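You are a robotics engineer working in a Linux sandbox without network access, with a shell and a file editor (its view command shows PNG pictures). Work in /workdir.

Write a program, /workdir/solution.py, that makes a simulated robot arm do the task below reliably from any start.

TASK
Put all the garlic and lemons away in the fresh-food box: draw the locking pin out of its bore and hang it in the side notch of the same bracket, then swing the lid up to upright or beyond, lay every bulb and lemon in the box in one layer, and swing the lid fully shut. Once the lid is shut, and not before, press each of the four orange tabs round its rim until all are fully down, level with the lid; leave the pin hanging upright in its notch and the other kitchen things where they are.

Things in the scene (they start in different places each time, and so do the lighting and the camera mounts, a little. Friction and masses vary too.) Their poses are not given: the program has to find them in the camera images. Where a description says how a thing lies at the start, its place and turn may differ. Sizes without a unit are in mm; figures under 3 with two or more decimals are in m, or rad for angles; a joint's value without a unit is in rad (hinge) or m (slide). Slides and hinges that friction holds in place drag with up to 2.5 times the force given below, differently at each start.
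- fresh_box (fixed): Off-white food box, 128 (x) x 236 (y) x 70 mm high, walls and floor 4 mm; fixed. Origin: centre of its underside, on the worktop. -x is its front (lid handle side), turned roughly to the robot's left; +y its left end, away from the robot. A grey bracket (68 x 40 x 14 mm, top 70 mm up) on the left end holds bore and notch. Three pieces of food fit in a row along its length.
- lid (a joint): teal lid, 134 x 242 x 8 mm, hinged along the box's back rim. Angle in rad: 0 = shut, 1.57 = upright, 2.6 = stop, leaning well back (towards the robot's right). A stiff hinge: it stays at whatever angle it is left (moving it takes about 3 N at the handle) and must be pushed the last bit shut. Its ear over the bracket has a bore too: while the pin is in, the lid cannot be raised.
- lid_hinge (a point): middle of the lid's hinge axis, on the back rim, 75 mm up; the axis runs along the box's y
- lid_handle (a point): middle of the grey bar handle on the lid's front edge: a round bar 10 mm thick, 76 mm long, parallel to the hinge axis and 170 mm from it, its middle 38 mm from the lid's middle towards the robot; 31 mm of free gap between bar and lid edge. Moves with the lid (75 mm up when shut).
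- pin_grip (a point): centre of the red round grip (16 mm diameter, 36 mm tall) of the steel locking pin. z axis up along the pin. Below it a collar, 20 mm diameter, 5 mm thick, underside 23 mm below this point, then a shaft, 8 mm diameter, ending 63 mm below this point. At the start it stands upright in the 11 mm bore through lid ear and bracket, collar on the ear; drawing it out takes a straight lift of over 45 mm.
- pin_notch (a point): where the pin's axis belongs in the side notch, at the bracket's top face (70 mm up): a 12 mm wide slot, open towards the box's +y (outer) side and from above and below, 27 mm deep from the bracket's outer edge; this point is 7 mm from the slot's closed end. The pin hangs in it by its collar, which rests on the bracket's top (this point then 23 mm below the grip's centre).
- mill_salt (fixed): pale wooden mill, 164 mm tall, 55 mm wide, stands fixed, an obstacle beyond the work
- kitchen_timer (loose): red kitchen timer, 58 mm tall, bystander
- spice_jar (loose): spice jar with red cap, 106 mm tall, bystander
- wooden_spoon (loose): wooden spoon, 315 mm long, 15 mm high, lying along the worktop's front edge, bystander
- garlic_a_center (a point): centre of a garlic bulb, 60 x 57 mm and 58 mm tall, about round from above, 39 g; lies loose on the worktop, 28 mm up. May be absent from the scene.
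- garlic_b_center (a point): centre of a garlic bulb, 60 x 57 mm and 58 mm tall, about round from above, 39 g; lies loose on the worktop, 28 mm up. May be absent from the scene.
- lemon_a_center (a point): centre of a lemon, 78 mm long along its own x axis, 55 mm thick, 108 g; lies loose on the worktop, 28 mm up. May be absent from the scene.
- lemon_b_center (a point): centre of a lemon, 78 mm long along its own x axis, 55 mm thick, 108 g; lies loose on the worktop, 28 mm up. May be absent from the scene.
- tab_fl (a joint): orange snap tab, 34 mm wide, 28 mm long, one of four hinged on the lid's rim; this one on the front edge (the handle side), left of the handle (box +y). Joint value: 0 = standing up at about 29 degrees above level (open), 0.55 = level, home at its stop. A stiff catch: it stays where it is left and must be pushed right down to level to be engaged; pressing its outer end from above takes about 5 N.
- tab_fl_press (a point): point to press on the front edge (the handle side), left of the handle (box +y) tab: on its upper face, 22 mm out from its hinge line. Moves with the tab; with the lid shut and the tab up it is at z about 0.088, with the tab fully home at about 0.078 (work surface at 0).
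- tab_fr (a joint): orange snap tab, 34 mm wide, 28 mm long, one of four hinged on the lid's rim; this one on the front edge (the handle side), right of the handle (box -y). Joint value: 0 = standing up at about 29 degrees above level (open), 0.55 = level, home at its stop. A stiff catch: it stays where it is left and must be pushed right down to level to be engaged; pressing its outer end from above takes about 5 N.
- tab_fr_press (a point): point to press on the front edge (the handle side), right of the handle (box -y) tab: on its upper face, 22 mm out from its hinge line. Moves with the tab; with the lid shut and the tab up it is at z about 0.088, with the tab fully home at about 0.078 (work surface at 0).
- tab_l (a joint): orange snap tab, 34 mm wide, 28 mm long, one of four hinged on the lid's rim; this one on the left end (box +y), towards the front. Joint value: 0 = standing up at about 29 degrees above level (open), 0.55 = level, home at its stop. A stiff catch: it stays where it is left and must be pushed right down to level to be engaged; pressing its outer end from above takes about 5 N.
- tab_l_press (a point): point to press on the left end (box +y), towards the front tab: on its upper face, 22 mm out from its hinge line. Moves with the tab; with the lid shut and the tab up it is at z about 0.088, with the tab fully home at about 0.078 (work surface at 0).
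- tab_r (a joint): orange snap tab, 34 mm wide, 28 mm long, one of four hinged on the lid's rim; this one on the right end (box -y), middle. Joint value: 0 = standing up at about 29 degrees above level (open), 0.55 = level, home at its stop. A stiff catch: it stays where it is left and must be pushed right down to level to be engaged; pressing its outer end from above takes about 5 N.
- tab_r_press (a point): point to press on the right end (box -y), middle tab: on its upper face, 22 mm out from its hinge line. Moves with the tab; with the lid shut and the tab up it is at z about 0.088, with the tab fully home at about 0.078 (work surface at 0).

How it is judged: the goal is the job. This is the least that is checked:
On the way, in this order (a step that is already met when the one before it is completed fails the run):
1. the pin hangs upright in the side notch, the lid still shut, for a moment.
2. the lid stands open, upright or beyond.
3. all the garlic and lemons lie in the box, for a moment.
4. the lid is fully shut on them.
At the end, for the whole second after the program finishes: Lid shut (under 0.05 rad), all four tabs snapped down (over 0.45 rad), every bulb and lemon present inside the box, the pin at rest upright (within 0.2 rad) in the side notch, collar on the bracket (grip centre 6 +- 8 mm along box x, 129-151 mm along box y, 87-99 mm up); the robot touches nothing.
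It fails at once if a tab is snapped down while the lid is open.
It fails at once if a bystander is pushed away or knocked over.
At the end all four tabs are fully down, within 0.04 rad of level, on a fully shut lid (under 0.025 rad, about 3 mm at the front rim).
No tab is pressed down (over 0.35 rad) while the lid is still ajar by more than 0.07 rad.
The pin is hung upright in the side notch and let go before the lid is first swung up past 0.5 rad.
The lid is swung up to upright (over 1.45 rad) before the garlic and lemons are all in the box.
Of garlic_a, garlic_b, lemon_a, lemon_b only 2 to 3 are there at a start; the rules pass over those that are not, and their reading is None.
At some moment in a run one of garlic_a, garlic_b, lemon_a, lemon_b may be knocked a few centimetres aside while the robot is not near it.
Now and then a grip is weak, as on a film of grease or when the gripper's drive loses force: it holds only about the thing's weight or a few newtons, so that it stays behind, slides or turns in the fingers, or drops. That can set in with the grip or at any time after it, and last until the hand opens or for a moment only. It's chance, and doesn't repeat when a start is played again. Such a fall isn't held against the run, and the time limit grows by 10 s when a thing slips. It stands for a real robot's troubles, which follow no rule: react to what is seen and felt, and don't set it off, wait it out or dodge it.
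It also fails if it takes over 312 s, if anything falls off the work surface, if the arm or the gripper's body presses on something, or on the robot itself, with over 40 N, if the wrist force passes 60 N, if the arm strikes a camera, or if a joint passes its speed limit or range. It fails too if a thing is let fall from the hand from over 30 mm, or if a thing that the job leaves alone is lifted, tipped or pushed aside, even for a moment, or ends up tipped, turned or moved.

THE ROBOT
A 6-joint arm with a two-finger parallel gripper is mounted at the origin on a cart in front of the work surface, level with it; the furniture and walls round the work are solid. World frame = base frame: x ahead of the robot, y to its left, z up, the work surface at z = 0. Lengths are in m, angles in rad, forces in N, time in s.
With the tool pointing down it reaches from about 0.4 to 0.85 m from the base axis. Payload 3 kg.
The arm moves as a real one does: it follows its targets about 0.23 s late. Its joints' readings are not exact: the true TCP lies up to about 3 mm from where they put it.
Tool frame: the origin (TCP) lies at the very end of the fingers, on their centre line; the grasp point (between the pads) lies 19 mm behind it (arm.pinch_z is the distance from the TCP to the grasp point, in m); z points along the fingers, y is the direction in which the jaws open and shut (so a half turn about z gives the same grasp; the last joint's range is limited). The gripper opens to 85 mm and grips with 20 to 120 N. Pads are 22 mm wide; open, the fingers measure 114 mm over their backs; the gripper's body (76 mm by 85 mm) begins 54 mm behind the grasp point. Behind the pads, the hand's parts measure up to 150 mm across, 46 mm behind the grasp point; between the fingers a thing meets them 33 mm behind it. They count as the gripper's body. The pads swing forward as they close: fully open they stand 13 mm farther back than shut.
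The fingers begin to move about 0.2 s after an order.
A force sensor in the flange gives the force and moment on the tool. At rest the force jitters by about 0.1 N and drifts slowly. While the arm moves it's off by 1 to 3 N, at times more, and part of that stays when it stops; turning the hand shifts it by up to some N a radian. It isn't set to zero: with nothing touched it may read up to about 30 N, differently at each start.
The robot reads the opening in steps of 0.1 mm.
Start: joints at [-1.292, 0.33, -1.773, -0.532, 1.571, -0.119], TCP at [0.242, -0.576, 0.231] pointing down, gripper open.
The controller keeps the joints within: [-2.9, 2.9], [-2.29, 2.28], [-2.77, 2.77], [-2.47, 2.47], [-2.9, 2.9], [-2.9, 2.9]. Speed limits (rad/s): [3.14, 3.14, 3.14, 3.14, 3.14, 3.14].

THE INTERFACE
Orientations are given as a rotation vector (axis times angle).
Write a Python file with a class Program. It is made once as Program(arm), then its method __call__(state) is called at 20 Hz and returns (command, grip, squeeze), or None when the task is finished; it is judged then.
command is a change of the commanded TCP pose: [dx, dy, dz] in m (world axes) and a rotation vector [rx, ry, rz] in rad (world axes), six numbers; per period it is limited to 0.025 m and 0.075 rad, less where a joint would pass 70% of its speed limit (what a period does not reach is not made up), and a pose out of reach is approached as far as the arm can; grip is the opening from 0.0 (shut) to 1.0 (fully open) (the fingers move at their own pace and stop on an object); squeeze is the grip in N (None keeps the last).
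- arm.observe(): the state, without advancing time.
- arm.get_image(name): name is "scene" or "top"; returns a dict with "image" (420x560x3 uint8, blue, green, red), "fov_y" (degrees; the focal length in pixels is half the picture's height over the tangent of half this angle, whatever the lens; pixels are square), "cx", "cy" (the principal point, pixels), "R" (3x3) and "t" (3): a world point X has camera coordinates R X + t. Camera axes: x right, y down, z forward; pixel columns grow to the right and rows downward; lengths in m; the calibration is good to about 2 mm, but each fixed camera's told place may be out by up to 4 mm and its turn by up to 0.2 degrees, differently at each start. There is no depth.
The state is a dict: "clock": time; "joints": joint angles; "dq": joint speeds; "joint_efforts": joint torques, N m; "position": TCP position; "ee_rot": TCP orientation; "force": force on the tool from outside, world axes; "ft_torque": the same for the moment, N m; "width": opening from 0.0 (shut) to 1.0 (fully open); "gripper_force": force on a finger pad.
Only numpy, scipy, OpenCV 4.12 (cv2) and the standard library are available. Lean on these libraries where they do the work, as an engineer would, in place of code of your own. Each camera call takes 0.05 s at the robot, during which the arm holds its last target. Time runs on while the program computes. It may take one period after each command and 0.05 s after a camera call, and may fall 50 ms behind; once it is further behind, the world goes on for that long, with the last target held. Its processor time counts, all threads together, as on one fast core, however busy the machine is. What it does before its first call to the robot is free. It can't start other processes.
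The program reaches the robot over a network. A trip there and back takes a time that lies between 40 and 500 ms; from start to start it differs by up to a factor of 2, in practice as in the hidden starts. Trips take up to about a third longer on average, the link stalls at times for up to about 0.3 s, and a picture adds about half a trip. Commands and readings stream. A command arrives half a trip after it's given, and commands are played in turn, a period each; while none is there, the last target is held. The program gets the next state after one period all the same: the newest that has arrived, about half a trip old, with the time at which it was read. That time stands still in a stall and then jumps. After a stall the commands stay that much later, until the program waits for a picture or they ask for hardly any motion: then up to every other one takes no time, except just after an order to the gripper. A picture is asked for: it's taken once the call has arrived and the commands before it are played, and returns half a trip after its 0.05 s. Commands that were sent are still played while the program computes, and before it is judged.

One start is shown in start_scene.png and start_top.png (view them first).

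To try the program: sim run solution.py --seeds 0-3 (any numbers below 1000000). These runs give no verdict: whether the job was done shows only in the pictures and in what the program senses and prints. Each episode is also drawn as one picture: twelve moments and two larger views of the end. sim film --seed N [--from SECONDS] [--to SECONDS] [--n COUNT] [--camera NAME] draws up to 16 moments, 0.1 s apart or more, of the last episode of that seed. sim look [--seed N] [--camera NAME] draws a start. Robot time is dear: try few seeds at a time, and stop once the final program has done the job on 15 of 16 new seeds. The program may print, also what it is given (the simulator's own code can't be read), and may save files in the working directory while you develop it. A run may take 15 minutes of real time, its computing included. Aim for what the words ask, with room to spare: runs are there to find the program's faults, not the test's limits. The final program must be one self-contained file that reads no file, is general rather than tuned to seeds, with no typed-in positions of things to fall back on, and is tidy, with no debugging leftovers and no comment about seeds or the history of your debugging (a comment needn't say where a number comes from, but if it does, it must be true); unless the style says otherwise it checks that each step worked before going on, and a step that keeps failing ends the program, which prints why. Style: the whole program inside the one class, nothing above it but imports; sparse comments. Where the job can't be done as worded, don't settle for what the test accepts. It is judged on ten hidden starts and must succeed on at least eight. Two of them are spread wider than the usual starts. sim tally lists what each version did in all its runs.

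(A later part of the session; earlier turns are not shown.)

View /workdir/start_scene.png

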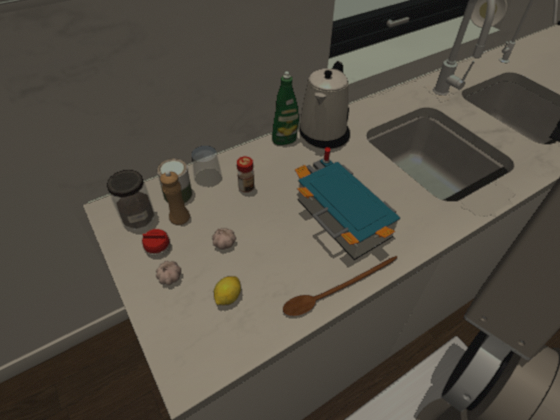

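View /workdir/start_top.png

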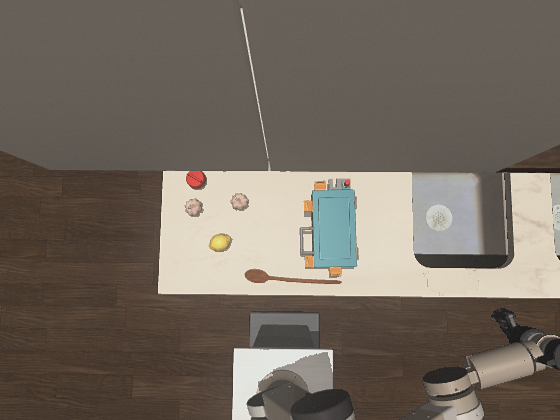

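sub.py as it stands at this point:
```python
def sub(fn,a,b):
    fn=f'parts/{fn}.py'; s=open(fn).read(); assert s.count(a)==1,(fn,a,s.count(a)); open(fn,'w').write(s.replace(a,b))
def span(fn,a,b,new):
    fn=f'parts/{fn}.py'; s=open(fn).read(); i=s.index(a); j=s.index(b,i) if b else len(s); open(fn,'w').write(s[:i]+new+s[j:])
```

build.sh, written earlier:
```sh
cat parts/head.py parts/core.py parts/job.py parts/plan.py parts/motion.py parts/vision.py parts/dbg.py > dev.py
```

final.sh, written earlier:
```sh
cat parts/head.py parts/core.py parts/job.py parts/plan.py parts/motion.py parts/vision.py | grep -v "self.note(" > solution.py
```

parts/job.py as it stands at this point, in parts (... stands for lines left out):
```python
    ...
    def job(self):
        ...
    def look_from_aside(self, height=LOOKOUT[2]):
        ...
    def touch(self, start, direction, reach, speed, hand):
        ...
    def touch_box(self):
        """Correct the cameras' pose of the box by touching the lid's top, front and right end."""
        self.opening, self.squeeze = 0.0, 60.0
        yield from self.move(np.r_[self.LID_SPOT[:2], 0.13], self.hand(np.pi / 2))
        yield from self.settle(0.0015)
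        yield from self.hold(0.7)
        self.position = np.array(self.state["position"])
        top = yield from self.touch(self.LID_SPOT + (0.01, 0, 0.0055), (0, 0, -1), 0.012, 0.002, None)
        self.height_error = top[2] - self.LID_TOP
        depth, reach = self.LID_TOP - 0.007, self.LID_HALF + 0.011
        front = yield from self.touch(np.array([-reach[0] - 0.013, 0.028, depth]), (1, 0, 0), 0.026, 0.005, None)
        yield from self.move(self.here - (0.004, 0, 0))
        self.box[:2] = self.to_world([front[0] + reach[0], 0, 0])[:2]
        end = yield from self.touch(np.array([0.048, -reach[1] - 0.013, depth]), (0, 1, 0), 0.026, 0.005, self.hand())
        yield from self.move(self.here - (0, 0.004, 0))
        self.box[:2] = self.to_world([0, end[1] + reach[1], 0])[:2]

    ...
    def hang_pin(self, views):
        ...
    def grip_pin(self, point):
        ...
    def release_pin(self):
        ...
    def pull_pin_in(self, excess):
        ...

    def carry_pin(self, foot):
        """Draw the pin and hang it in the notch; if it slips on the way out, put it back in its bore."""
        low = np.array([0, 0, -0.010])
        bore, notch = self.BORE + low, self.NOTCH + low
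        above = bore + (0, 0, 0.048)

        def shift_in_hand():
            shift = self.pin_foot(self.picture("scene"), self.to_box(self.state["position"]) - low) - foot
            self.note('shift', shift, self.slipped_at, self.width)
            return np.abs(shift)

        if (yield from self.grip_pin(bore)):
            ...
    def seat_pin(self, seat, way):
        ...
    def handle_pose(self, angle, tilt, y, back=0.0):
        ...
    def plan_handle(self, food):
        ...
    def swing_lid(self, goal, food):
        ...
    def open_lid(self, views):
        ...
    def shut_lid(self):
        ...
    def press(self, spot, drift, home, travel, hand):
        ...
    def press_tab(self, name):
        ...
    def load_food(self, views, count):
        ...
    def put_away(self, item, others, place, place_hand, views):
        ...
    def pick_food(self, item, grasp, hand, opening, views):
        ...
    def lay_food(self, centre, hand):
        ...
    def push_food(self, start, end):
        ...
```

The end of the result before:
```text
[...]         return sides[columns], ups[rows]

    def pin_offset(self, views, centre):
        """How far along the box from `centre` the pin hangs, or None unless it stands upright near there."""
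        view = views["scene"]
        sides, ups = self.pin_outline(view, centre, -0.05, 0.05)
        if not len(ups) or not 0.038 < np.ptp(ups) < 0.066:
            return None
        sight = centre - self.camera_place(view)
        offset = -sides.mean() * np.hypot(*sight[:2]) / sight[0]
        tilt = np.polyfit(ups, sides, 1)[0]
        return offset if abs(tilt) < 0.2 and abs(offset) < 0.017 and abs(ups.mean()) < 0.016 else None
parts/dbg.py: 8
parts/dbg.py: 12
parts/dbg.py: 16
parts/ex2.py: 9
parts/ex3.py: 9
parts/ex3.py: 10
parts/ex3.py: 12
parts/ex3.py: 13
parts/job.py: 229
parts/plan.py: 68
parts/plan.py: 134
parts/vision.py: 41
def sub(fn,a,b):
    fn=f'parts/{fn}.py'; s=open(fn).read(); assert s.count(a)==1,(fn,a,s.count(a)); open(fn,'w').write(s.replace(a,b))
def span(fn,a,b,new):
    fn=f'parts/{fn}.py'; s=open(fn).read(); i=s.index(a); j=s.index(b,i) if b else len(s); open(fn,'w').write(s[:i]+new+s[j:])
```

```bash
cd /workdir && sed -n 305,700p solution.py
```

```bash
cd /workdir && awk 'length>120{print FILENAME": "FNR": "$0}' solution.py; cat final.sh build.sh; sim tally | tail -30
```

```text
                yield from self.lay_food(self.plan_clearing(item, others, hand), hand)
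            elif not (yield from self.lay_food(place, place_hand)) and self.holding:
                yield from self.lay_food(centre, hand)
        yield from self.release(min(self.width + 0.005, self.FULL_OPENING))
        yield from self.rise(0.07, 0.1)

    def pick_food(self, item, grasp, hand, opening, views):
        self.opening, self.squeeze = opening, 25.0
        yield from self.move(np.r_[grasp[:2], self.here[2] - 0.02], hand)
        yield from self.move(np.r_[grasp[:2], 0.12], speed=0.25)
        yield from self.settle(0.005)
        seen_twice = self.doubted is not None and self.gap(self.doubted, item["at"]) < 0.004
        if not seen_twice and not self.still_there(item, views):
            print(f"The {item['kind']} is not seen where it was; looking again.")
            self.doubted = item["at"]
            return False
        yield from self.move(np.r_[grasp[:2], 0.066], speed=0.15)
        yield from self.tare()
        return (yield from self.feel(grasp, 0.025, 7.0)) is None and (yield from self.grip(0.043, 0.083))

    def lay_food(self, centre, hand):
        """Carry the piece over a place and lower it until it touches. Returns whether it got down."""
        rest = centre + hand.apply([0, 0, self.FOOD_DEPTH])
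        way = np.linspace(self.here[:2], rest[:2], 40)
        height = max([0.105] + [top + 0.035 for spot, radius, top in self.tall_things
                                if self.gap(way, spot).min() < radius + 0.08])
        yield from self.rise(height, 0.15)
        yield from self.hold(0.3)
        if self.holding:
            yield from self.move(np.r_[rest[:2], height], hand, 0.25)
            yield from self.move(np.r_[rest[:2], 0.092], speed=0.15)
            yield from self.tare()
        if not self.holding:
            return False
        contact = yield from self.feel_along([(rest + (0, 0, 0.007), 0.02), (rest - (0, 0, 0.004), 0.004)], 6.0)
        return contact is None or contact[2] < rest[2] + 0.016

    def push_food(self, start, end):
        self.opening, self.squeeze = 0.0, 40.0
        yield from self.move(np.r_[start[:2], self.here[2] - 0.02], self.hand(np.pi / 2))
        yield from self.move(np.r_[start[:2], 0.085], speed=0.25)
        yield from self.tare()
        yield from self.feel_along([(start, 0.025), (end, 0.015)], 6.0)
        yield from self.move(self.here + 0.004 * np.sign(start - end) * (0, 1, 0))
        yield from self.rise(0.07, 0.1)

    # ---- clearances

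    @staticmethod
    def hand_outline(opening):
        """Points on the outside of the hand, in the tool's frame."""
        half = opening / 2
        swing = 0.0572 - np.sqrt(0.0575 ** 2 - (half - 0.0055) ** 2)
        finger = [(0, 7, 11), (9, 13, 11), (24, 14, 11), (38, 15, 11), (42, 21, 13.5), (46, 29.5, 13.5), (51, 33, 13.5)]
        rows = [(swing + back / 1000, half + out / 1000, side / 1000) for back, out, side in finger]
        rows += [(0.075, (half + 0.104) / 2, 0.0135), (0.098, 0.069, 0.0135)]
        points = [(across, sign * out, -back) for back, out, side in rows for sign in (-1, 1)
                  for across in (-side, 0, side)]
        points += [(0.042 * np.cos(a), 0.046 * np.sin(a), -back) for back in (0.073, 0.11, 0.15, 0.19, 0.23)
                   for a in np.arange(8) * np.pi / 4]
        return np.array(points)

    @staticmethod
    def corner_gap(sideways, upwards):
        """Signed distance from a solid that one clears by going round it or over it."""
        return np.where((sideways > 0) & (upwards > 0), np.hypot(sideways, upwards), np.maximum(sideways, upwards))

    def clearance(self, points, posts, food):
        """Least distance of each set of points from upright cylinders and pieces of food."""
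        x, y, z = np.moveaxis(points, -1, 0)
        low, high = points.min(axis=(0, 1)) - 0.02, points.max(axis=(0, 1)) + 0.02
        gaps = np.ones(x.shape)
        for spot, radius, height in posts:
            if np.all(spot[:2] + radius > low[:2]) and np.all(spot[:2] - radius < high[:2]):
                gaps = np.minimum(gaps, self.corner_gap(np.hypot(x - spot[0], y - spot[1]) - radius, z - height))
        for item in food:
            long, short = self.FOOD_RADII[item["kind"]]
            along = np.array([np.cos(item["angle"]), np.sin(item["angle"])])
            rise = np.maximum(z - 0.031, 0) ** 2
            for shift, radius in [(0, short)] + [(s, long - 0.018) for s in (-0.018, 0.018) if long > short]:
                spot = item["at"] + shift * along
                gaps = np.minimum(gaps, np.sqrt((x - spot[0]) ** 2 + (y - spot[1]) ** 2 + rise) - radius)
        return gaps.min(axis=1)

    def box_clearance(self, points, inside):
        """Least distance of each set of points from the open box and its lid."""
        x, y, z = np.moveaxis(points, -1, 0)
        beyond = np.maximum(np.abs(x) - 0.060, np.abs(y) - 0.114)
        walls = self.corner_gap(-beyond if inside else beyond - 0.004, z - 0.070)
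        over_lid = (z - 0.081) * -np.cos(self.lid) - np.maximum(x - 0.062, 0) * np.sin(self.lid)
        lid = self.corner_gap(np.maximum(0.062 - x, np.abs(y) - 0.15), over_lid)
        return np.minimum(walls, lid).min(axis=1)

    def hand_points(self, hand, centre, depth, opening):
        return hand.apply(self.hand_outline(opening) + (0, 0, depth)) + centre

    def worktop_clearance(self, points, food):
        """Least distance of each set of points from everything outside the box, the row along the wall included."""
        bracket = [(np.array([x, 0.138]), 0.026, 0.07) for x in (0.0, 0.04)] + [(self.NOTCH, 0.01, 0.112)]
        world_x = points @ self.frame(self.box)[0][0] + self.box[0]
        return np.min([self.clearance(points, self.tall_things + self.spoon + bracket, []),
                       self.clearance(points, [], food) + 0.008,
                       self.box_clearance(points, inside=False),
                       self.corner_gap(0.80 - world_x, points[..., 2] - 0.16).min(axis=1),
                       3 * points[..., 2].min(axis=1)], axis=0)

    def plan_pick(self, item, others):
        """The hand's turn and opening that keep it clearest of everything round a piece of food."""
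        openings = (0.085, 0.077, 0.070)
        if item["kind"] == "lemon":
            grips = [(item["angle"] + np.pi / 2 + off, opening, 0.02 * abs(off))
                     for off in (0, -0.15, 0.15, -0.3, 0.3) for opening in openings] + [(item["angle"], 0.085, 0.021)]
        else:
            grips = [(spin, opening, 0.0005 * np.sin(spin)) for spin in np.arange(12) * np.pi / 12 for opening in openings]
        leans = [(0, 0)] + [(size * np.cos(a), size * np.sin(a)) for size in (0.15, 0.3)
                            for a in np.arange(8) * np.pi / 4]
        centre = np.r_[item["at"], 0.028]
        options = [(self.hand((spin + np.pi / 2) % np.pi - np.pi / 2, lean), opening,
                    cost + 0.02 * np.hypot(*lean) + 0.3 * (self.FULL_OPENING - opening))
                   for spin, opening, cost in grips for lean in leans
                   if lean == (0, 0) or 0.42 < np.hypot(*self.to_world(centre + np.r_[lean, 0] * 0.23)[:2]) < 0.84]
        points = np.array([self.hand_points(hand, centre, self.FOOD_DEPTH, opening) for hand, opening, _ in options])
        room = self.worktop_clearance(points, others)
        best = np.argmax(np.minimum(room, 0.016) - [cost for _, _, cost in options] - 0.02 * (room < 0.003))
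        return options[best][0], options[best][1], room[best]

    def plan_clearing(self, item, others, hand):
        """A place near a hemmed-in piece with room all round it."""
        around = np.column_stack([np.cos(a := np.arange(16) * np.pi / 8), np.sin(a), np.zeros(16)])
        spots = np.r_[item["at"], 0.028] + np.vstack([0.04 * around, 0.07 * around])
        # Only towards the middle of the free worktop, never towards its edges.
        middle = (-0.25, 0)
        spots = spots[self.gap(spots, middle) < max(self.gap(item["at"], middle), 0.08)]
        rings = spots[:, None] + np.vstack([0.06 * around - (0, 0, 0.012), 0.03 * around - (0, 0, 0.018)])
        points = np.concatenate([rings, self.hand_points(hand, spots[:, None], self.FOOD_DEPTH, 0.085)], axis=1)
        return spots[np.argmax(self.worktop_clearance(points, others))]

    def plan_place(self, kind, inside):
        """Where to lay a piece, with what turn of the hand, and the room it has there. The ends are filled first."""
        slots = sorted(self.SLOTS, key=lambda y: -min([0.07] + [abs(f["at"][1] - y) for f in inside]))
        plans = []
        for slot in slots + [0.038, -0.038]:
            plans.append(self.plan_slot(kind, inside, slot))
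            if plans[-1][2] > 0.002:
                break
        return max(plans, key=lambda plan: plan[2])

    def plan_slot(self, kind, inside, slot):
        long, short = self.FOOD_RADII[kind]
        around = np.arange(16) * np.pi / 8
        girth = np.column_stack([long * np.cos(around), short * np.sin(around), np.zeros(16)])
        spots = np.array([(x, y, 0.032) for x in np.arange(-0.018, 0.019, 0.003)
                          for y in slot + np.arange(-0.016, 0.017, 0.004)])
        posts = self.tall_things + [(self.NOTCH, 0.01, 0.112)]
        best = (-np.inf,)
        for spin in np.radians(np.arange(-90, 90, 10)):
            for lean in -np.sign(slot) * np.array([0, 0.12, 0.24] if slot else [0]):
                hand = self.hand(spin, (0, lean))
                fingers = self.hand_points(hand, spots[:, None], self.FOOD_DEPTH, 2 * short + 0.004)
                points = np.concatenate([fingers, hand.apply(girth) + spots[:, None]], axis=1)
                # Loose food gives way; the box does not.
                walls = self.box_clearance(points, inside=True)
                room = np.minimum(walls, self.clearance(points, posts, inside) + 0.002)
                score = (np.minimum(room, 0.008) + 3 * np.minimum(walls - 0.003, 0) - 0.008 * abs(lean)
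                         - 0.2 * np.abs(spots[:, 1] - slot) - 0.02 * np.abs(spots[:, 0]))
                i = np.argmax(score)
                if score[i] > best[0]:
                    best = score[i], spots[i], hand, room[i]
        return best[1:]

    def plan_push(self, inside):
        """Start and end of the fingertips' stroke that frees the longest stretch of the box, or None."""
        strokes = []
        for item in inside:
            x, y = item["at"]
            rest = [f["at"][1] for f in inside if f is not item]
            long, short = self.FOOD_RADII[item["kind"]]
            half = np.hypot(long * np.sin(item["angle"]), short * np.cos(item["angle"]))
            for way in (-1, 1):
                goal = way * min([0.112 - half] + [way * other - 0.034 - half for other in rest if way * (other - y) > 0])
                start = np.array([np.clip(x, -0.035, 0.035), y - way * (half + 0.019), 0.028])
                points = self.hand_points(self.hand(np.pi / 2), start, 0, 0.0)[None]
                room = min(self.box_clearance(points, inside=True), self.clearance(points, [], inside) + 0.004)
                if way * (goal - y) > 0.008 and room > 0.002:
                    free = np.diff(np.sort([-0.146, 0.146, goal] + rest)).max()
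                    strokes.append((free, start, np.array([start[0], goal - way * (half + 0.011), start[2]])))
        return max(strokes, key=lambda stroke: stroke[0])[1:] if strokes else None

    def plan_tab(self, name):
        """The spot on a tab, the way it points, and the hand's turn that keeps clear of the things beside it."""
        hinge, way = np.array(self.TABS[name])
        usual = abs(way[0]) * np.pi / 2
        options = [(hinge + 0.025 * way + shift * way[::-1], self.hand(spin),
                    0.2 * abs(shift) + 0.002 * abs(np.sin(spin - usual)))
                   for shift in (0, -0.008, 0.008) for spin in np.radians(np.arange(-75, 91, 15))]
        points = np.array([self.hand_points(hand, np.r_[spot, self.TAB_HOME], 0, 0.0) for spot, hand, _ in options])
        room = self.clearance(points, self.tall_things + [(self.NOTCH, 0.008, 0.111)], [])
        spot, hand, _ = options[np.argmax(np.minimum(room, 0.012) - [cost for _, _, cost in options])]
        return spot, way, hand

    # ---- motion

    def to_box(self, world):
        turn, origin = self.frame(self.box)
        return (world - origin - (0, 0, self.height_error)) @ turn

    @property
    def here(self):
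        return self.to_box(self.position)

    @property
    def width(self):
        return self.state["width"] * self.FULL_OPENING

    @staticmethod
    def hand(spin=0.0, lean=(0.0, 0.0)):
        """Fingers down and jaws along the box's x; then spun about z and the wrist leant towards (x, y)."""
        down = Rotation.from_matrix([[0, 1, 0], [1, 0, 0], [0, 0, -1]])
        return Rotation.from_rotvec([-lean[1], lean[0], 0]) * Rotation.from_euler("z", spin) * down

    def world_rotation(self, hand):
        return self.rotation if hand is None else Rotation.from_euler("z", self.box[2]) * hand

    def command(self, position, rotation):
        change = np.r_[position - self.position, (rotation * self.rotation.inv()).as_rotvec()]
        self.position, self.rotation = position, rotation
        return change, self.opening / self.FULL_OPENING, self.squeeze

    def hold(self, seconds):
        end = self.state["clock"] + seconds
        while self.state["clock"] < end:
            yield self.command(self.position, self.rotation)

    def settle(self, tolerance=0.001):
        """Wait for the arm to come to rest, and make up any motion that the controller dropped."""
        for _ in range(3):
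            start, quiet = self.state["clock"], 0
            while quiet < 3 and self.state["clock"] - start < 2.0:
                yield from self.hold(0.01)
                rotation = Rotation.from_rotvec(self.state["ee_rot"])
                miss = np.linalg.norm(self.position - self.state["position"])
                quiet = quiet + 1 if miss < tolerance and np.abs(self.state["dq"]).max() < 0.02 else 0
            if miss < 0.004 and (self.rotation * rotation.inv()).magnitude() < 0.02:
                return
            goal = self.position, self.rotation
            self.position, self.rotation = np.array(self.state["position"]), rotation
            yield from self.glide(*goal, 0.05)
        raise self.Failed("the arm does not reach its target")

    def glide(self, position, rotation, speed):
        start, turned = self.position, self.rotation
        shift, turn = position - start, (rotation * turned.inv()).as_rotvec()
        distance = np.linalg.norm(shift)
        nearest = min(0.43, np.hypot(*start[:2]), np.hypot(*position[:2]))
        seconds = max(1.5 * distance / speed, 1.5 * np.linalg.norm(turn) / 1.2, np.sqrt(6 * distance / 1.2))
        for u in np.linspace(0, 1, int(seconds / self.PERIOD) + 2)[1:]:
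            u = u * u * (3 - 2 * u)
            point = start + u * shift
            point[:2] *= max(1, nearest / np.hypot(*point[:2]))
            yield self.command(point, Rotation.from_rotvec(u * turn) * turned)

    def move(self, point, hand=None, speed=0.35):
        yield from self.glide(self.to_world(point), self.world_rotation(hand), speed)

    def rise(self, height, speed=0.2):
        if self.here[2] < height:
            yield from self.move(np.r_[self.here[:2], height], speed=speed)

    def set_opening(self, opening):
        self.opening = opening
        yield from self.hold(0.55)
        for _ in range(20):
            before = self.width
            yield from self.hold(0.09)
            if abs(self.width - before) < 0.00015:
                return

    def grip(self, least, most):
        """Shut the fingers. Returns whether they firmly hold something of the expected width."""
        yield from self.tare()
        yield from self.set_opening(0.0)
        self.held = self.width if least < self.width < most and self.state["gripper_force"] > 15 else None
        self.slipped_at = None
        if not self.held:
            print(f"{self.state['clock']:.0f} s: no firm grip.")
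        yield from self.hold(0.1)
        return self.holding

    def release(self, opening):
        if self.held and (self.slipped_at is not None or not self.holding):
            print(f"{self.state['clock']:.0f} s: the grip weakened" + ("." if self.holding else " and was lost."))
        self.held, self.squeeze = None, 20.0
        yield from self.set_opening(opening)

    @property
    def holding(self):
        return self.held is not None and self.width > 0.72 * self.held

    def tare(self):
        yield from self.settle()
        self.zero = np.mean(self.forces, axis=0)

    @property
    def load(self):
        return (self.state["force"] - self.zero) @ self.frame(self.box)[0]

    def feel(self, point, speed, limit, spread=np.inf, weights=1.0):
        """Move straight until the load passes the limit, or what is held is lost or pries the fingers apart.

        Returns where that was, or None.
        The arm is stiff and its readings are late, so the target never runs far ahead of them.
        """
        start, goal = self.position, self.to_world(point)
        length = np.linalg.norm(goal - start) + 1e-9
        direction, sent, clock = (goal - start) / length, 0.0, None
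        deadline = self.state["clock"] + 2 * length / speed + 3.0
        while (load := np.linalg.norm(self.load * weights)) < limit:
            if self.held and (not self.holding or self.width > self.held + spread):
                break
            done = (self.state["position"] - start) @ direction
            if sent == length:
                deadline = min(deadline, self.state["clock"] + 0.8)
            if self.state["clock"] > deadline or (sent == length and done > length - 0.0005):
                return None
            if self.state["clock"] != clock:
                lead = 0.5 * speed + 0.0015 + load / 4000
                sent = min(length, sent + speed * self.PERIOD, max(sent, done + lead))
            clock = self.state["clock"]
            yield self.command(start + sent * direction, self.rotation)
        contact = np.array(self.state["position"])
        yield self.command(contact - direction * 0.002, self.rotation)
        return self.to_box(contact)

    def feel_along(self, stages, limit, spread=np.inf):
        for point, speed in stages:
            if (contact := (yield from self.feel(point, speed, limit, spread))) is not None:
                return contact

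    # ---- cameras

    @staticmethod
    def frame(pose):
        return Rotation.from_euler("z", pose[2]).as_matrix(), np.array([pose[0], pose[1], 0.0])

    def project(self, view, points):
        turn, origin = self.frame(view["box"])
        cam = np.asarray(points) @ (view["R"] @ turn).T + view["R"] @ origin + view["t"]
        return cam[..., :2] / cam[..., 2:] * view["focal"] + view["centre"]

    def camera_place(self, view):
        turn, origin = self.frame(view["box"])
        return (-view["R"].T @ view["t"] - origin) @ turn

    def back_project(self, view, pixels, height):
        flat = (np.asarray(pixels, float) - view["centre"]) / view["focal"]
        rays = np.insert(flat, 2, 1.0, axis=-1) @ view["R"] @ self.frame(view["box"])[0]
        eye = self.camera_place(view)
        return eye + rays * (height - eye[2]) / rays[..., 2:]

    def sample(self, view, layer, points):
        pixels = self.project(view, points)
        return ndimage.map_coordinates(layer, [pixels[..., 1], pixels[..., 0]], order=1)

    def picture(self, name):
        """One camera's picture with its colour ratios; each camera has its own pose of the box."""
        view = dict(self.arm.get_image(name), box=self.seen_box.get(name, np.zeros(3)))
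        view["focal"] = len(view["image"]) / 2 / np.tan(np.radians(view["fov_y"]) / 2)
        view["centre"] = np.array([view["cx"], view["cy"]])
        blue, green, red = cv2.split(np.log(cv2.GaussianBlur(np.float32(view["image"]), (0, 0), 0.6) + 4))
        view["red"], view["yellow"] = red - green, green - blue
        view["light"], teal = green, np.minimum(blue, green) - red
        if name not in self.levels:
            # The brightest part of the first picture is the worktop, and the most teal is the lid.
            worktop = green > np.percentile(green, 92)
            self.levels[name] = (0.6 * np.median(teal[worktop]) + 0.4 * np.percentile(teal, 99.5),
                                 max(np.median(view["red"][worktop]), 0.08) + 0.06)
        least_teal, least_red = self.levels[name]
        view["teal"] = np.float32(teal > least_teal)
        view["scarlet"] = np.where(view["yellow"] < 0.15 + 0.3 * view["red"], np.exp(red) - np.exp(green + least_red), 0)
        return view

    def look(self):
        return {name: self.picture(name) for name in self.CAMERAS}

    def grid(self, low, high, height):
        x, y = np.meshgrid(*(np.arange(a, b, self.CELL) for a, b in zip(low, high)), indexing="ij")
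        return np.dstack([x, y, np.full_like(x, height)])

    @staticmethod
    def disc(radius):
        return cv2.getStructuringElement(cv2.MORPH_ELLIPSE, (2 * radius + 1,) * 2)

    def blobs(self, mask, opening=0):
        """The connected parts of a mask as index tuples, largest first."""
        labels, _ = ndimage.label(cv2.morphologyEx(np.uint8(mask), cv2.MORPH_OPEN, self.disc(opening)))
        return sorted(ndimage.value_indices(labels, ignore_value=0).values(), key=lambda b: -len(b[0]))
```

```text
solution.py: 418:             grips = [(spin, opening, 0.0005 * np.sin(spin)) for spin in np.arange(12) * np.pi / 12 for opening in openings]
solution.py: 484:                 goal = way * min([0.112 - half] + [way * other - 0.034 - half for other in rest if way * (other - y) > 0])
solution.py: 683:         view["scarlet"] = np.where(view["yellow"] < 0.15 + 0.3 * view["red"], np.exp(red) - np.exp(green + least_red), 0)
cat parts/head.py parts/core.py parts/job.py parts/plan.py parts/motion.py parts/vision.py | grep -v "self.note(" > solution.py
cat parts/head.py parts/core.py parts/job.py parts/plan.py parts/motion.py parts/vision.py parts/dbg.py > dev.py
versions 1-5: 147 runs
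version 6, ex2.py: 1 runs, on seeds 3; peak wrist force 24 N, highest fall 0 mm, largest shift of a thing to be left alone 0 mm
version 7, ex2.py: 1 runs, on seeds 3; peak wrist force 43 N, highest fall 0 mm, largest shift of a thing to be left alone 0 mm
version 8, ex2.py: 1 runs, on seeds 3; peak wrist force 61 N, highest fall 0 mm, largest shift of a thing to be left alone 0 mm
version 9, ex2.py: 1 runs, on seeds 3; peak wrist force 17 N, highest fall 0 mm, largest shift of a thing to be left alone 0 mm
version 10, dev.py: 1 runs, on seeds 3; peak wrist force 27 N, highest fall 0 mm, largest shift of a thing to be left alone 0 mm
version 11, dev.py: 4 runs, on seeds 4,8,18,21; peak wrist force 28 N, highest fall 0 mm, largest shift of a thing to be left alone 0 mm
version 12, dev.py: 8 runs, on seeds 100-107; peak wrist force 29 N, highest fall 0 mm, largest shift of a thing to be left alone 0 mm
version 13, inj.py: 1 runs, on seeds 200; peak wrist force 31 N, highest fall 85 mm, largest shift of a thing to be left alone 0 mm
version 14, inj.py: 1 runs, on seeds 200; peak wrist force 22 N, highest fall 46 mm, largest shift of a thing to be left alone 0 mm
version 15, inj.py: 1 runs, on seeds 103; peak wrist force 21 N, highest fall 0 mm, largest shift of a thing to be left alone 0 mm
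version 16, dev.py: 8 runs, on seeds 300-307; peak wrist force 30 N, highest fall 0 mm, largest shift of a thing to be left alone 0 mm
version 17, dev.py: 4 runs, on seeds 300,404,452,463; peak wrist force 27 N, highest fall 0 mm, largest shift of a thing to be left alone 0 mm
The program as it stands hasn't run.
```

```bash
cd /workdir && sed -n 215,262p parts/job.py; grep -n "self.position = np.array(self.state" -B2 -A2 parts/job.py; grep -n "def shift_in_hand" -A5 parts/job.py
```

```text

    def press_tab(self, name):
        spot, way, hand = self.plan_tab(name)
        for _ in range(3):
            contact = yield from self.press(spot, 0.004 * way, self.TAB_HOME, 0.019, hand)
            if contact is not None and -0.0025 < contact - self.TAB_HOME < 0.0011:
                return
        raise self.Failed(f"the {name} tab does not go down")

    # ---- the food

    def load_food(self, views, count):
        for _ in range(10):
            outside, inside = self.food_outside(views), self.food_inside(views)
            self.note('out', [(f['kind'], f['at']) for f in outside], 'in', [(f['kind'], f['at'], f['angle'], f['strength']) for f in inside])
            if outside:
                item = min(outside, key=lambda f: (f["kind"] != "lemon", np.linalg.norm(f["at"])))
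                place, hand, room = self.plan_place(item["kind"], inside)
                push = self.plan_push(inside) if room < -0.002 else None
                self.note('plan', item['kind'], room, place, push and push[:2])
                if push:
                    yield from self.push_food(*push)
                else:
                    yield from self.put_away(item, [f for f in outside if f is not item], place, hand, views)
            elif len(inside) >= count:
                return
            views = yield from self.look_from_aside()
        raise self.Failed("not all the food can be found and brought into the box")

    def put_away(self, item, others, place, place_hand, views):
        hand, opening, room = self.plan_pick(item, others)
        self.note('pick', room, opening, hand.apply([0,0,1.]))
        if room < 0.001:
            raise self.Failed(f"there is no room for the fingers round the {item['kind']}")
        centre = np.r_[item["at"], 0.028]
        if (yield from self.pick_food(item, centre + hand.apply([0, 0, self.FOOD_DEPTH]), hand, opening, views)):
            if self.width > 0.066:
                # Held by its tips, a lemon is too wide for the box: move it into the open first.
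                yield from self.lay_food(self.plan_clearing(item, others, hand), hand)
            elif not (yield from self.lay_food(place, place_hand)) and self.holding:
                yield from self.lay_food(centre, hand)
        yield from self.release(min(self.width + 0.005, self.FULL_OPENING))
        yield from self.rise(0.07, 0.1)

    def pick_food(self, item, grasp, hand, opening, views):
        self.opening, self.squeeze = opening, 25.0
        yield from self.move(np.r_[grasp[:2], self.here[2] - 0.02], hand)
        yield from self.move(np.r_[grasp[:2], 0.12], speed=0.25)
41-        yield from self.settle(0.0015)
42-        yield from self.hold(0.7)
43:        self.position = np.array(self.state["position"])
44-        top = yield from self.touch(self.LID_SPOT + (0.01, 0, 0.0055), (0, 0, -1), 0.012, 0.002, None)
45-        self.height_error = top[2] - self.LID_TOP
97:        def shift_in_hand():
98-            shift = self.pin_foot(self.picture("scene"), self.to_box(self.state["position"]) - low) - foot
99-            self.note('shift', shift, self.slipped_at, self.width)
100-            return np.abs(shift)
101-
102-        if (yield from self.grip_pin(bore)):
```

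```bash
cd /workdir && cat > e.py <<'EOF'
from sub import *
span('job','''                item = min(outside, key''','''            elif len(inside) >= count''','''                item, others, grip = self.choose_food(outside)
                place, hand, room = self.plan_place(item["kind"], inside)
                push = self.plan_push(inside) if room < -0.002 else None
                self.note('plan', item['kind'], room, place, push and push[:2])
                if push:
                    yield from self.push_food(*push)
                else:
                    yield from self.put_away(item, others, *grip, place, hand, views)
''')
span('job','''    def put_away(self''','''        centre = np.r_[item["at"], 0.028]''','''    def choose_food(self, outside):
        """The next piece with room for the fingers, lemons first; the other pieces; the hand's turn and opening."""
        for item in sorted(outside, key=lambda f: (f["kind"] != "lemon", np.linalg.norm(f["at"]))):
            others = [f for f in outside if f is not item]
            *grip, room = self.plan_pick(item, others)
            self.note('pick', room, grip[1])
            if room > 0.001:
                return item, others, grip
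        raise self.Failed("there is no room for the fingers round the food")

    def put_away(self, item, others, hand, opening, place, place_hand, views):
''')
span('job','''            shift = self.pin_foot(self.picture''','''
        if (yield from self.grip_pin(bore))''','''            return np.abs(self.pin_foot(self.picture("scene"), self.to_box(self.state["position"]) - low) - foot)
''')
sub('plan','''            grips = [(spin, opening, 0.0005 * np.sin(spin)) for spin in np.arange(12) * np.pi / 12 for opening in openings]
''','''            grips = [(spin, opening, 0.0005 * np.sin(spin))
                     for spin in np.arange(12) * np.pi / 12 for opening in openings]
''')
sub('plan','''                goal = way * min([0.112 - half] + [way * other - 0.034 - half for other in rest if way * (other - y) > 0])
''','''                stops = [0.112] + [way * other - 0.034 for other in rest if way * (other - y) > 0]
                goal = way * (min(stops) - half)
''')
sub('plan','''        finger = [(0, 7, 11)''','''        # In mm: behind the tip, outside the pad's face, half the breadth.
        finger = [(0, 7, 11)''')
sub('vision','''        view["scarlet"] = np.where(view["yellow"] < 0.15 + 0.3 * view["red"], np.exp(red) - np.exp(green + least_red), 0)
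''','''        view["scarlet"] = (view["yellow"] < 0.15 + 0.3 * view["red"]) * (np.exp(red) - np.exp(green + least_red))
''')
EOF
python3 e.py && sh final.sh && sh build.sh && awk 'length>120{print FILENAME": "FNR}' solution.py; python3 -m pyflakes solution.py 2>&1 | head; python3 tv5.py | tail -5; sim run solution.py --seeds 1000-1003
```

```text
101 -0.001375887196479886 3 3 [-4.8 11.8  0. ] 0.0 [0.005 0.027 0.019]
112 0.0001706288659230406 2 3 [-7.2  1.6  0. ] 0.0 [0.007 0.057]
141 -0.002096656458638638 2 3 [  2.6 -11.1   0. ] 0.0 [0.047 0.079]
[ -7.435 -11.106   0.     -3.242   1.043  44.    -38.157   0.492  -0.295 -98.774   4.788]
[  9.178  11.808   0.04    0.171   7.078  49.5    37.751   0.582  -0.015 -80.712  71.106]
seed 1000: ran (187.12 s, 1.01 s of it while the program computed)
  peaks (forces smoothed over 0.04 s; joint_speed as a share of its limit): {'wrist_N': 29.53, 'joint_speed': 0.49}
  printed:
    39 s: the grip weakened.
    Done.
seed 1001: ran (169.56 s, 1.1 s of it while the program computed)
  peaks (forces smoothed over 0.04 s; joint_speed as a share of its limit): {'wrist_N': 28.66, 'joint_speed': 0.44}
  printed:
    Done.
seed 1002: ran (222.48 s, 1.72 s of it while the program computed)
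  peaks (forces smoothed over 0.04 s; joint_speed as a share of its limit): {'wrist_N': 27.03, 'joint_speed': 0.47}
  printed:
    28 s: no firm grip.
    133 s: the grip weakened and was lost.
    Done.
seed 1003: ran (195.03 s, 1.28 s of it while the program computed)
  peaks (forces smoothed over 0.04 s; joint_speed as a share of its limit): {'wrist_N': 27.32, 'joint_speed': 0.47}
  printed:
    Done.
seed 1000 drawn, picture: /workdir/pics/film_183_1000.png
seed 1001 drawn, picture: /workdir/pics/film_183_1001.png
seed 1002 drawn, picture: /workdir/pics/film_183_1002.png
seed 1003 drawn, picture: /workdir/pics/film_183_1003.png
4 run
```

View /workdir/pics/film_183_1002.png

View /workdir/pics/film_183_1000.png

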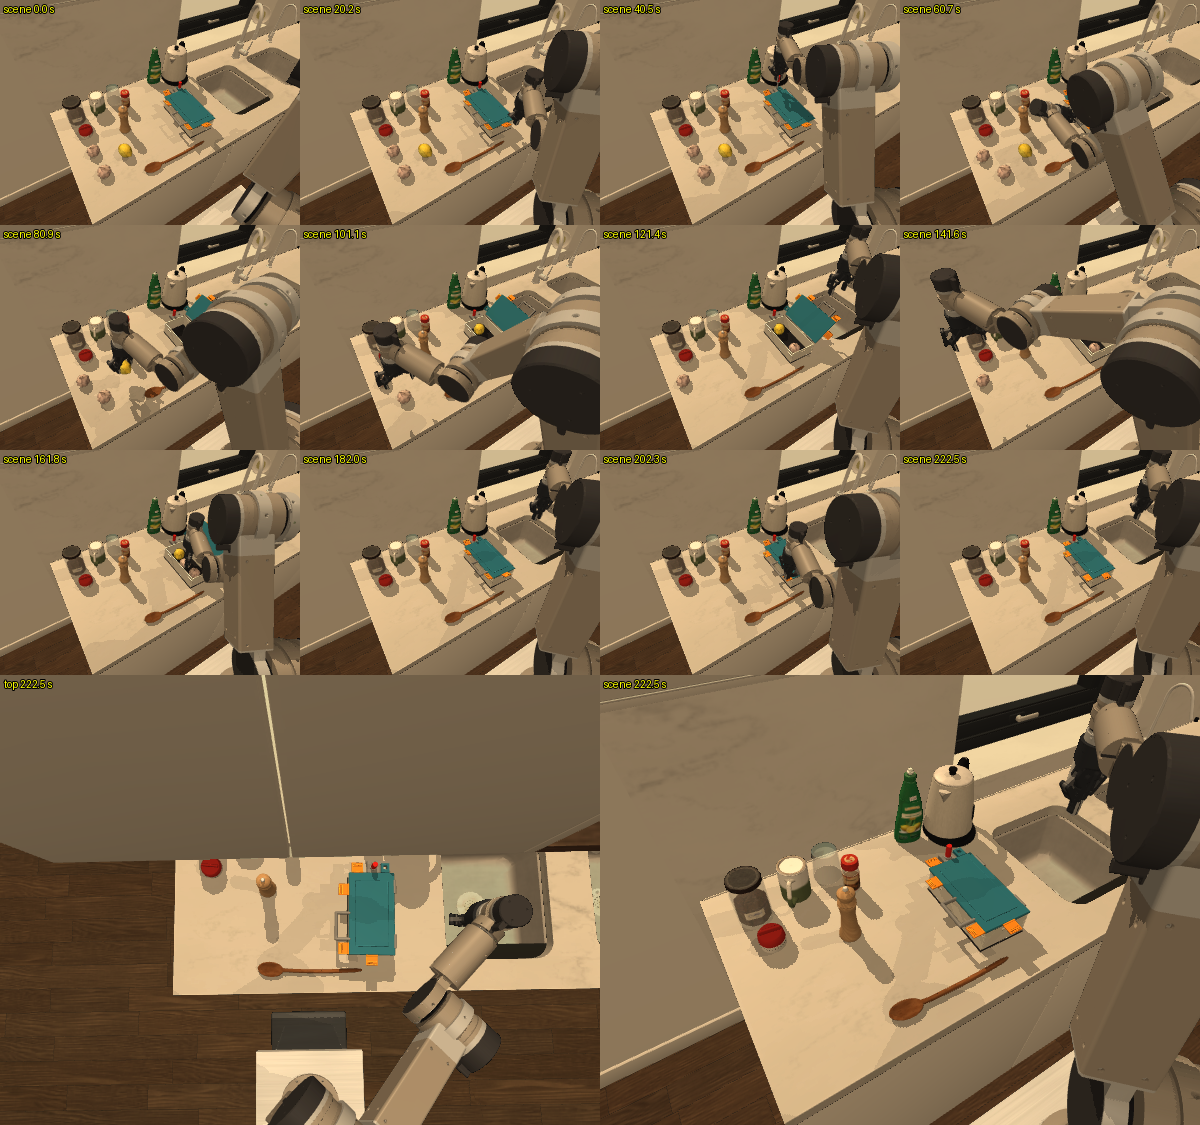

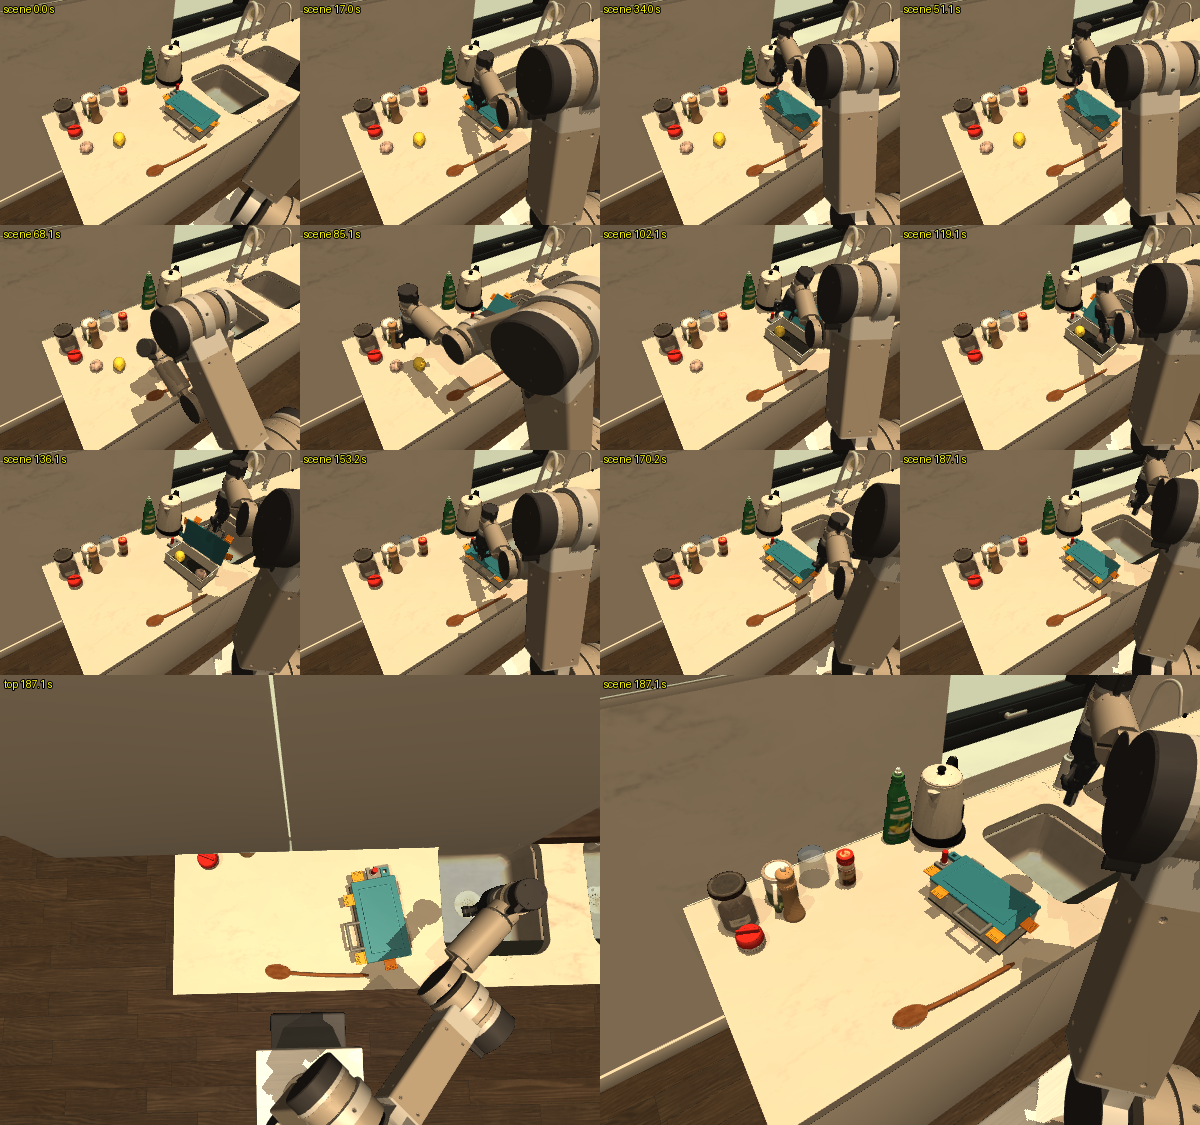

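View /workdir/pics/film_183_1001.png

View /workdir/pics/film_183_1003.png

```bash
cd /workdir && sim run solution.py --seeds 1004-1007; sim tally | tail -2
```

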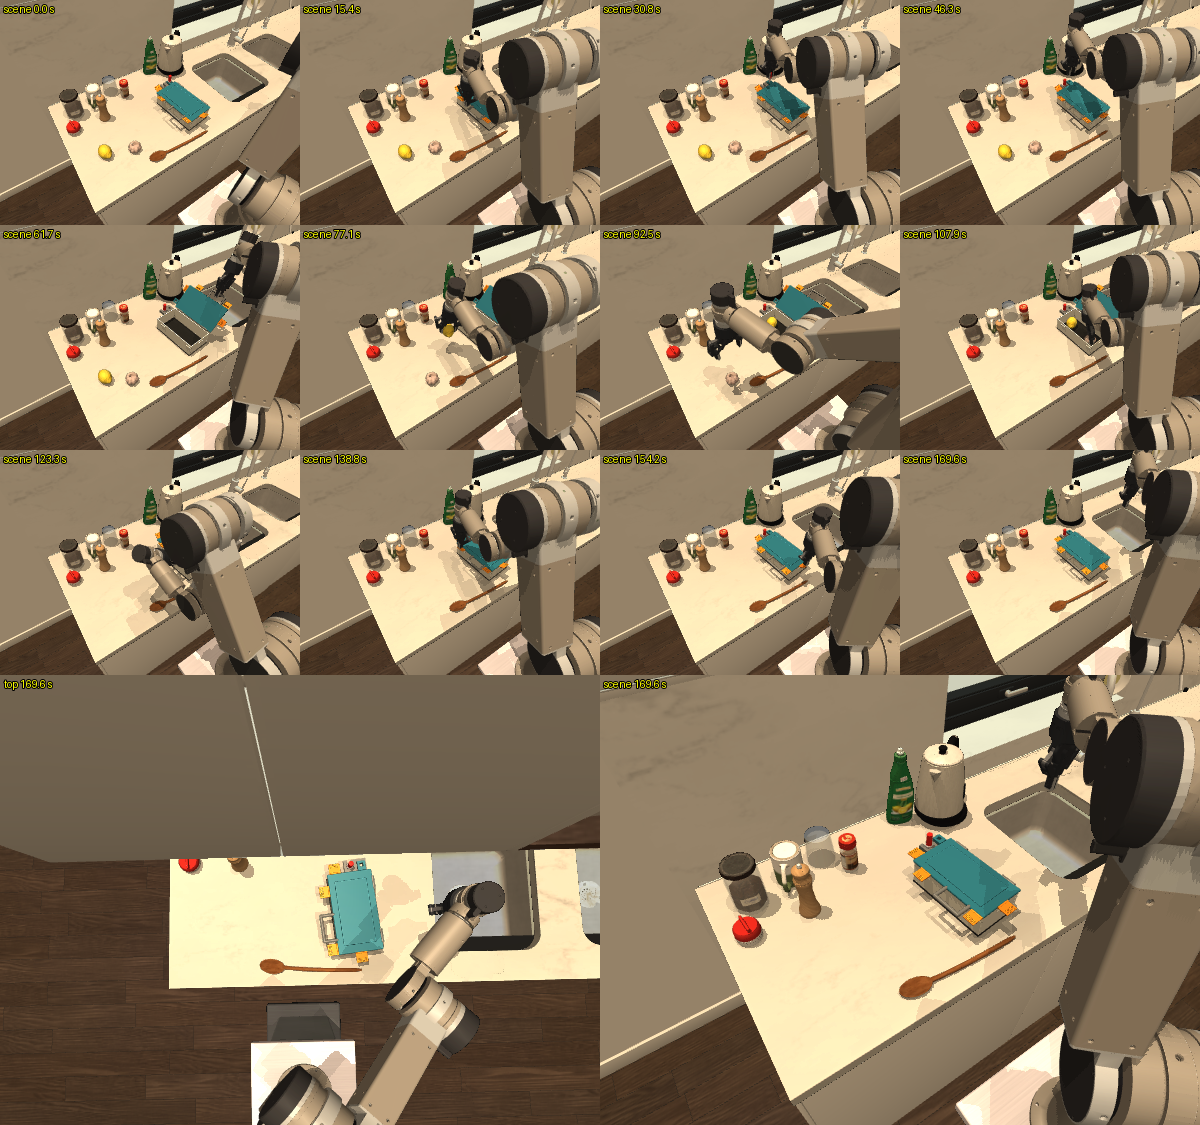

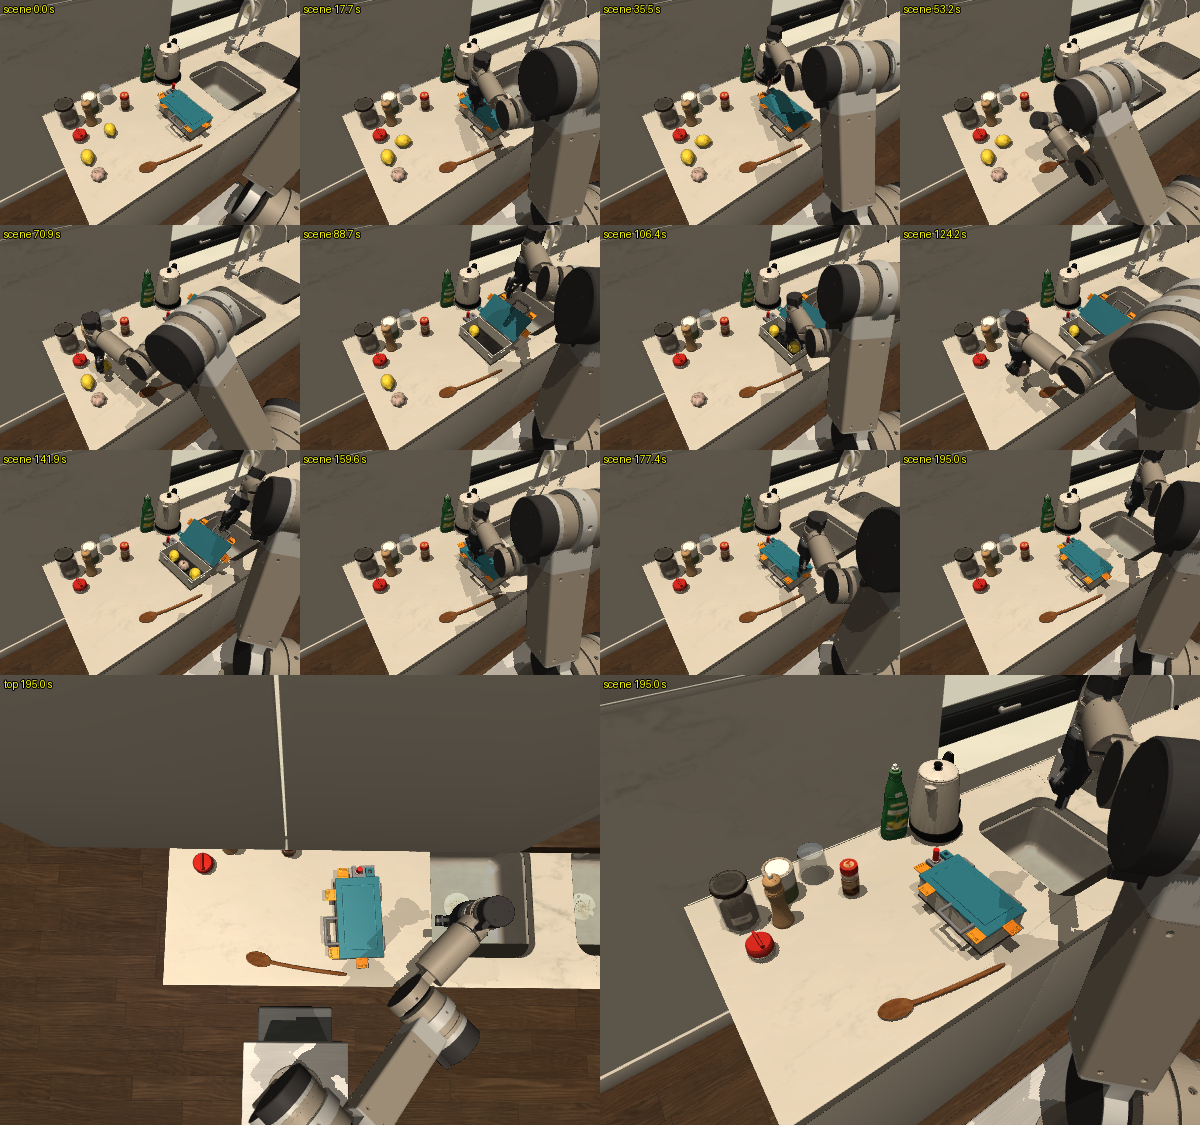

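```text
seed 1004: ran (186.97 s, 1.31 s of it while the program computed)
  peaks (forces smoothed over 0.04 s; joint_speed as a share of its limit): {'wrist_N': 27.57, 'joint_speed': 0.47}
  printed:
    74 s: the grip weakened and was lost.
    Done.
seed 1005: ran (165.52 s, 1.09 s of it while the program computed)
  peaks (forces smoothed over 0.04 s; joint_speed as a share of its limit): {'wrist_N': 25.96, 'joint_speed': 0.48}
  printed:
    Done.
seed 1006: ran (169.9 s, 1.08 s of it while the program computed)
  peaks (forces smoothed over 0.04 s; joint_speed as a share of its limit): {'wrist_N': 28.36, 'joint_speed': 0.48}
  printed:
    Done.
seed 1007: ran (191.49 s, 1.36 s of it while the program computed)
  peaks (forces smoothed over 0.04 s; joint_speed as a share of its limit): {'wrist_N': 31.52, 'joint_speed': 0.5}
  printed:
    Done.
seed 1004 drawn, picture: /workdir/pics/film_187_1004.png
seed 1005 drawn, picture: /workdir/pics/film_187_1005.png
seed 1006 drawn, picture: /workdir/pics/film_187_1006.png
seed 1007 drawn, picture: /workdir/pics/film_187_1007.png
4 run
version 17, dev.py: 4 runs, on seeds 300,404,452,463; peak wrist force 27 N, highest fall 0 mm, largest shift of a thing to be left alone 0 mm
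version 18, solution.py as it stands: 8 runs, on seeds 1000-1007; peak wrist force 32 N, highest fall 2 mm, largest shift of a thing to be left alone 0 mm
```

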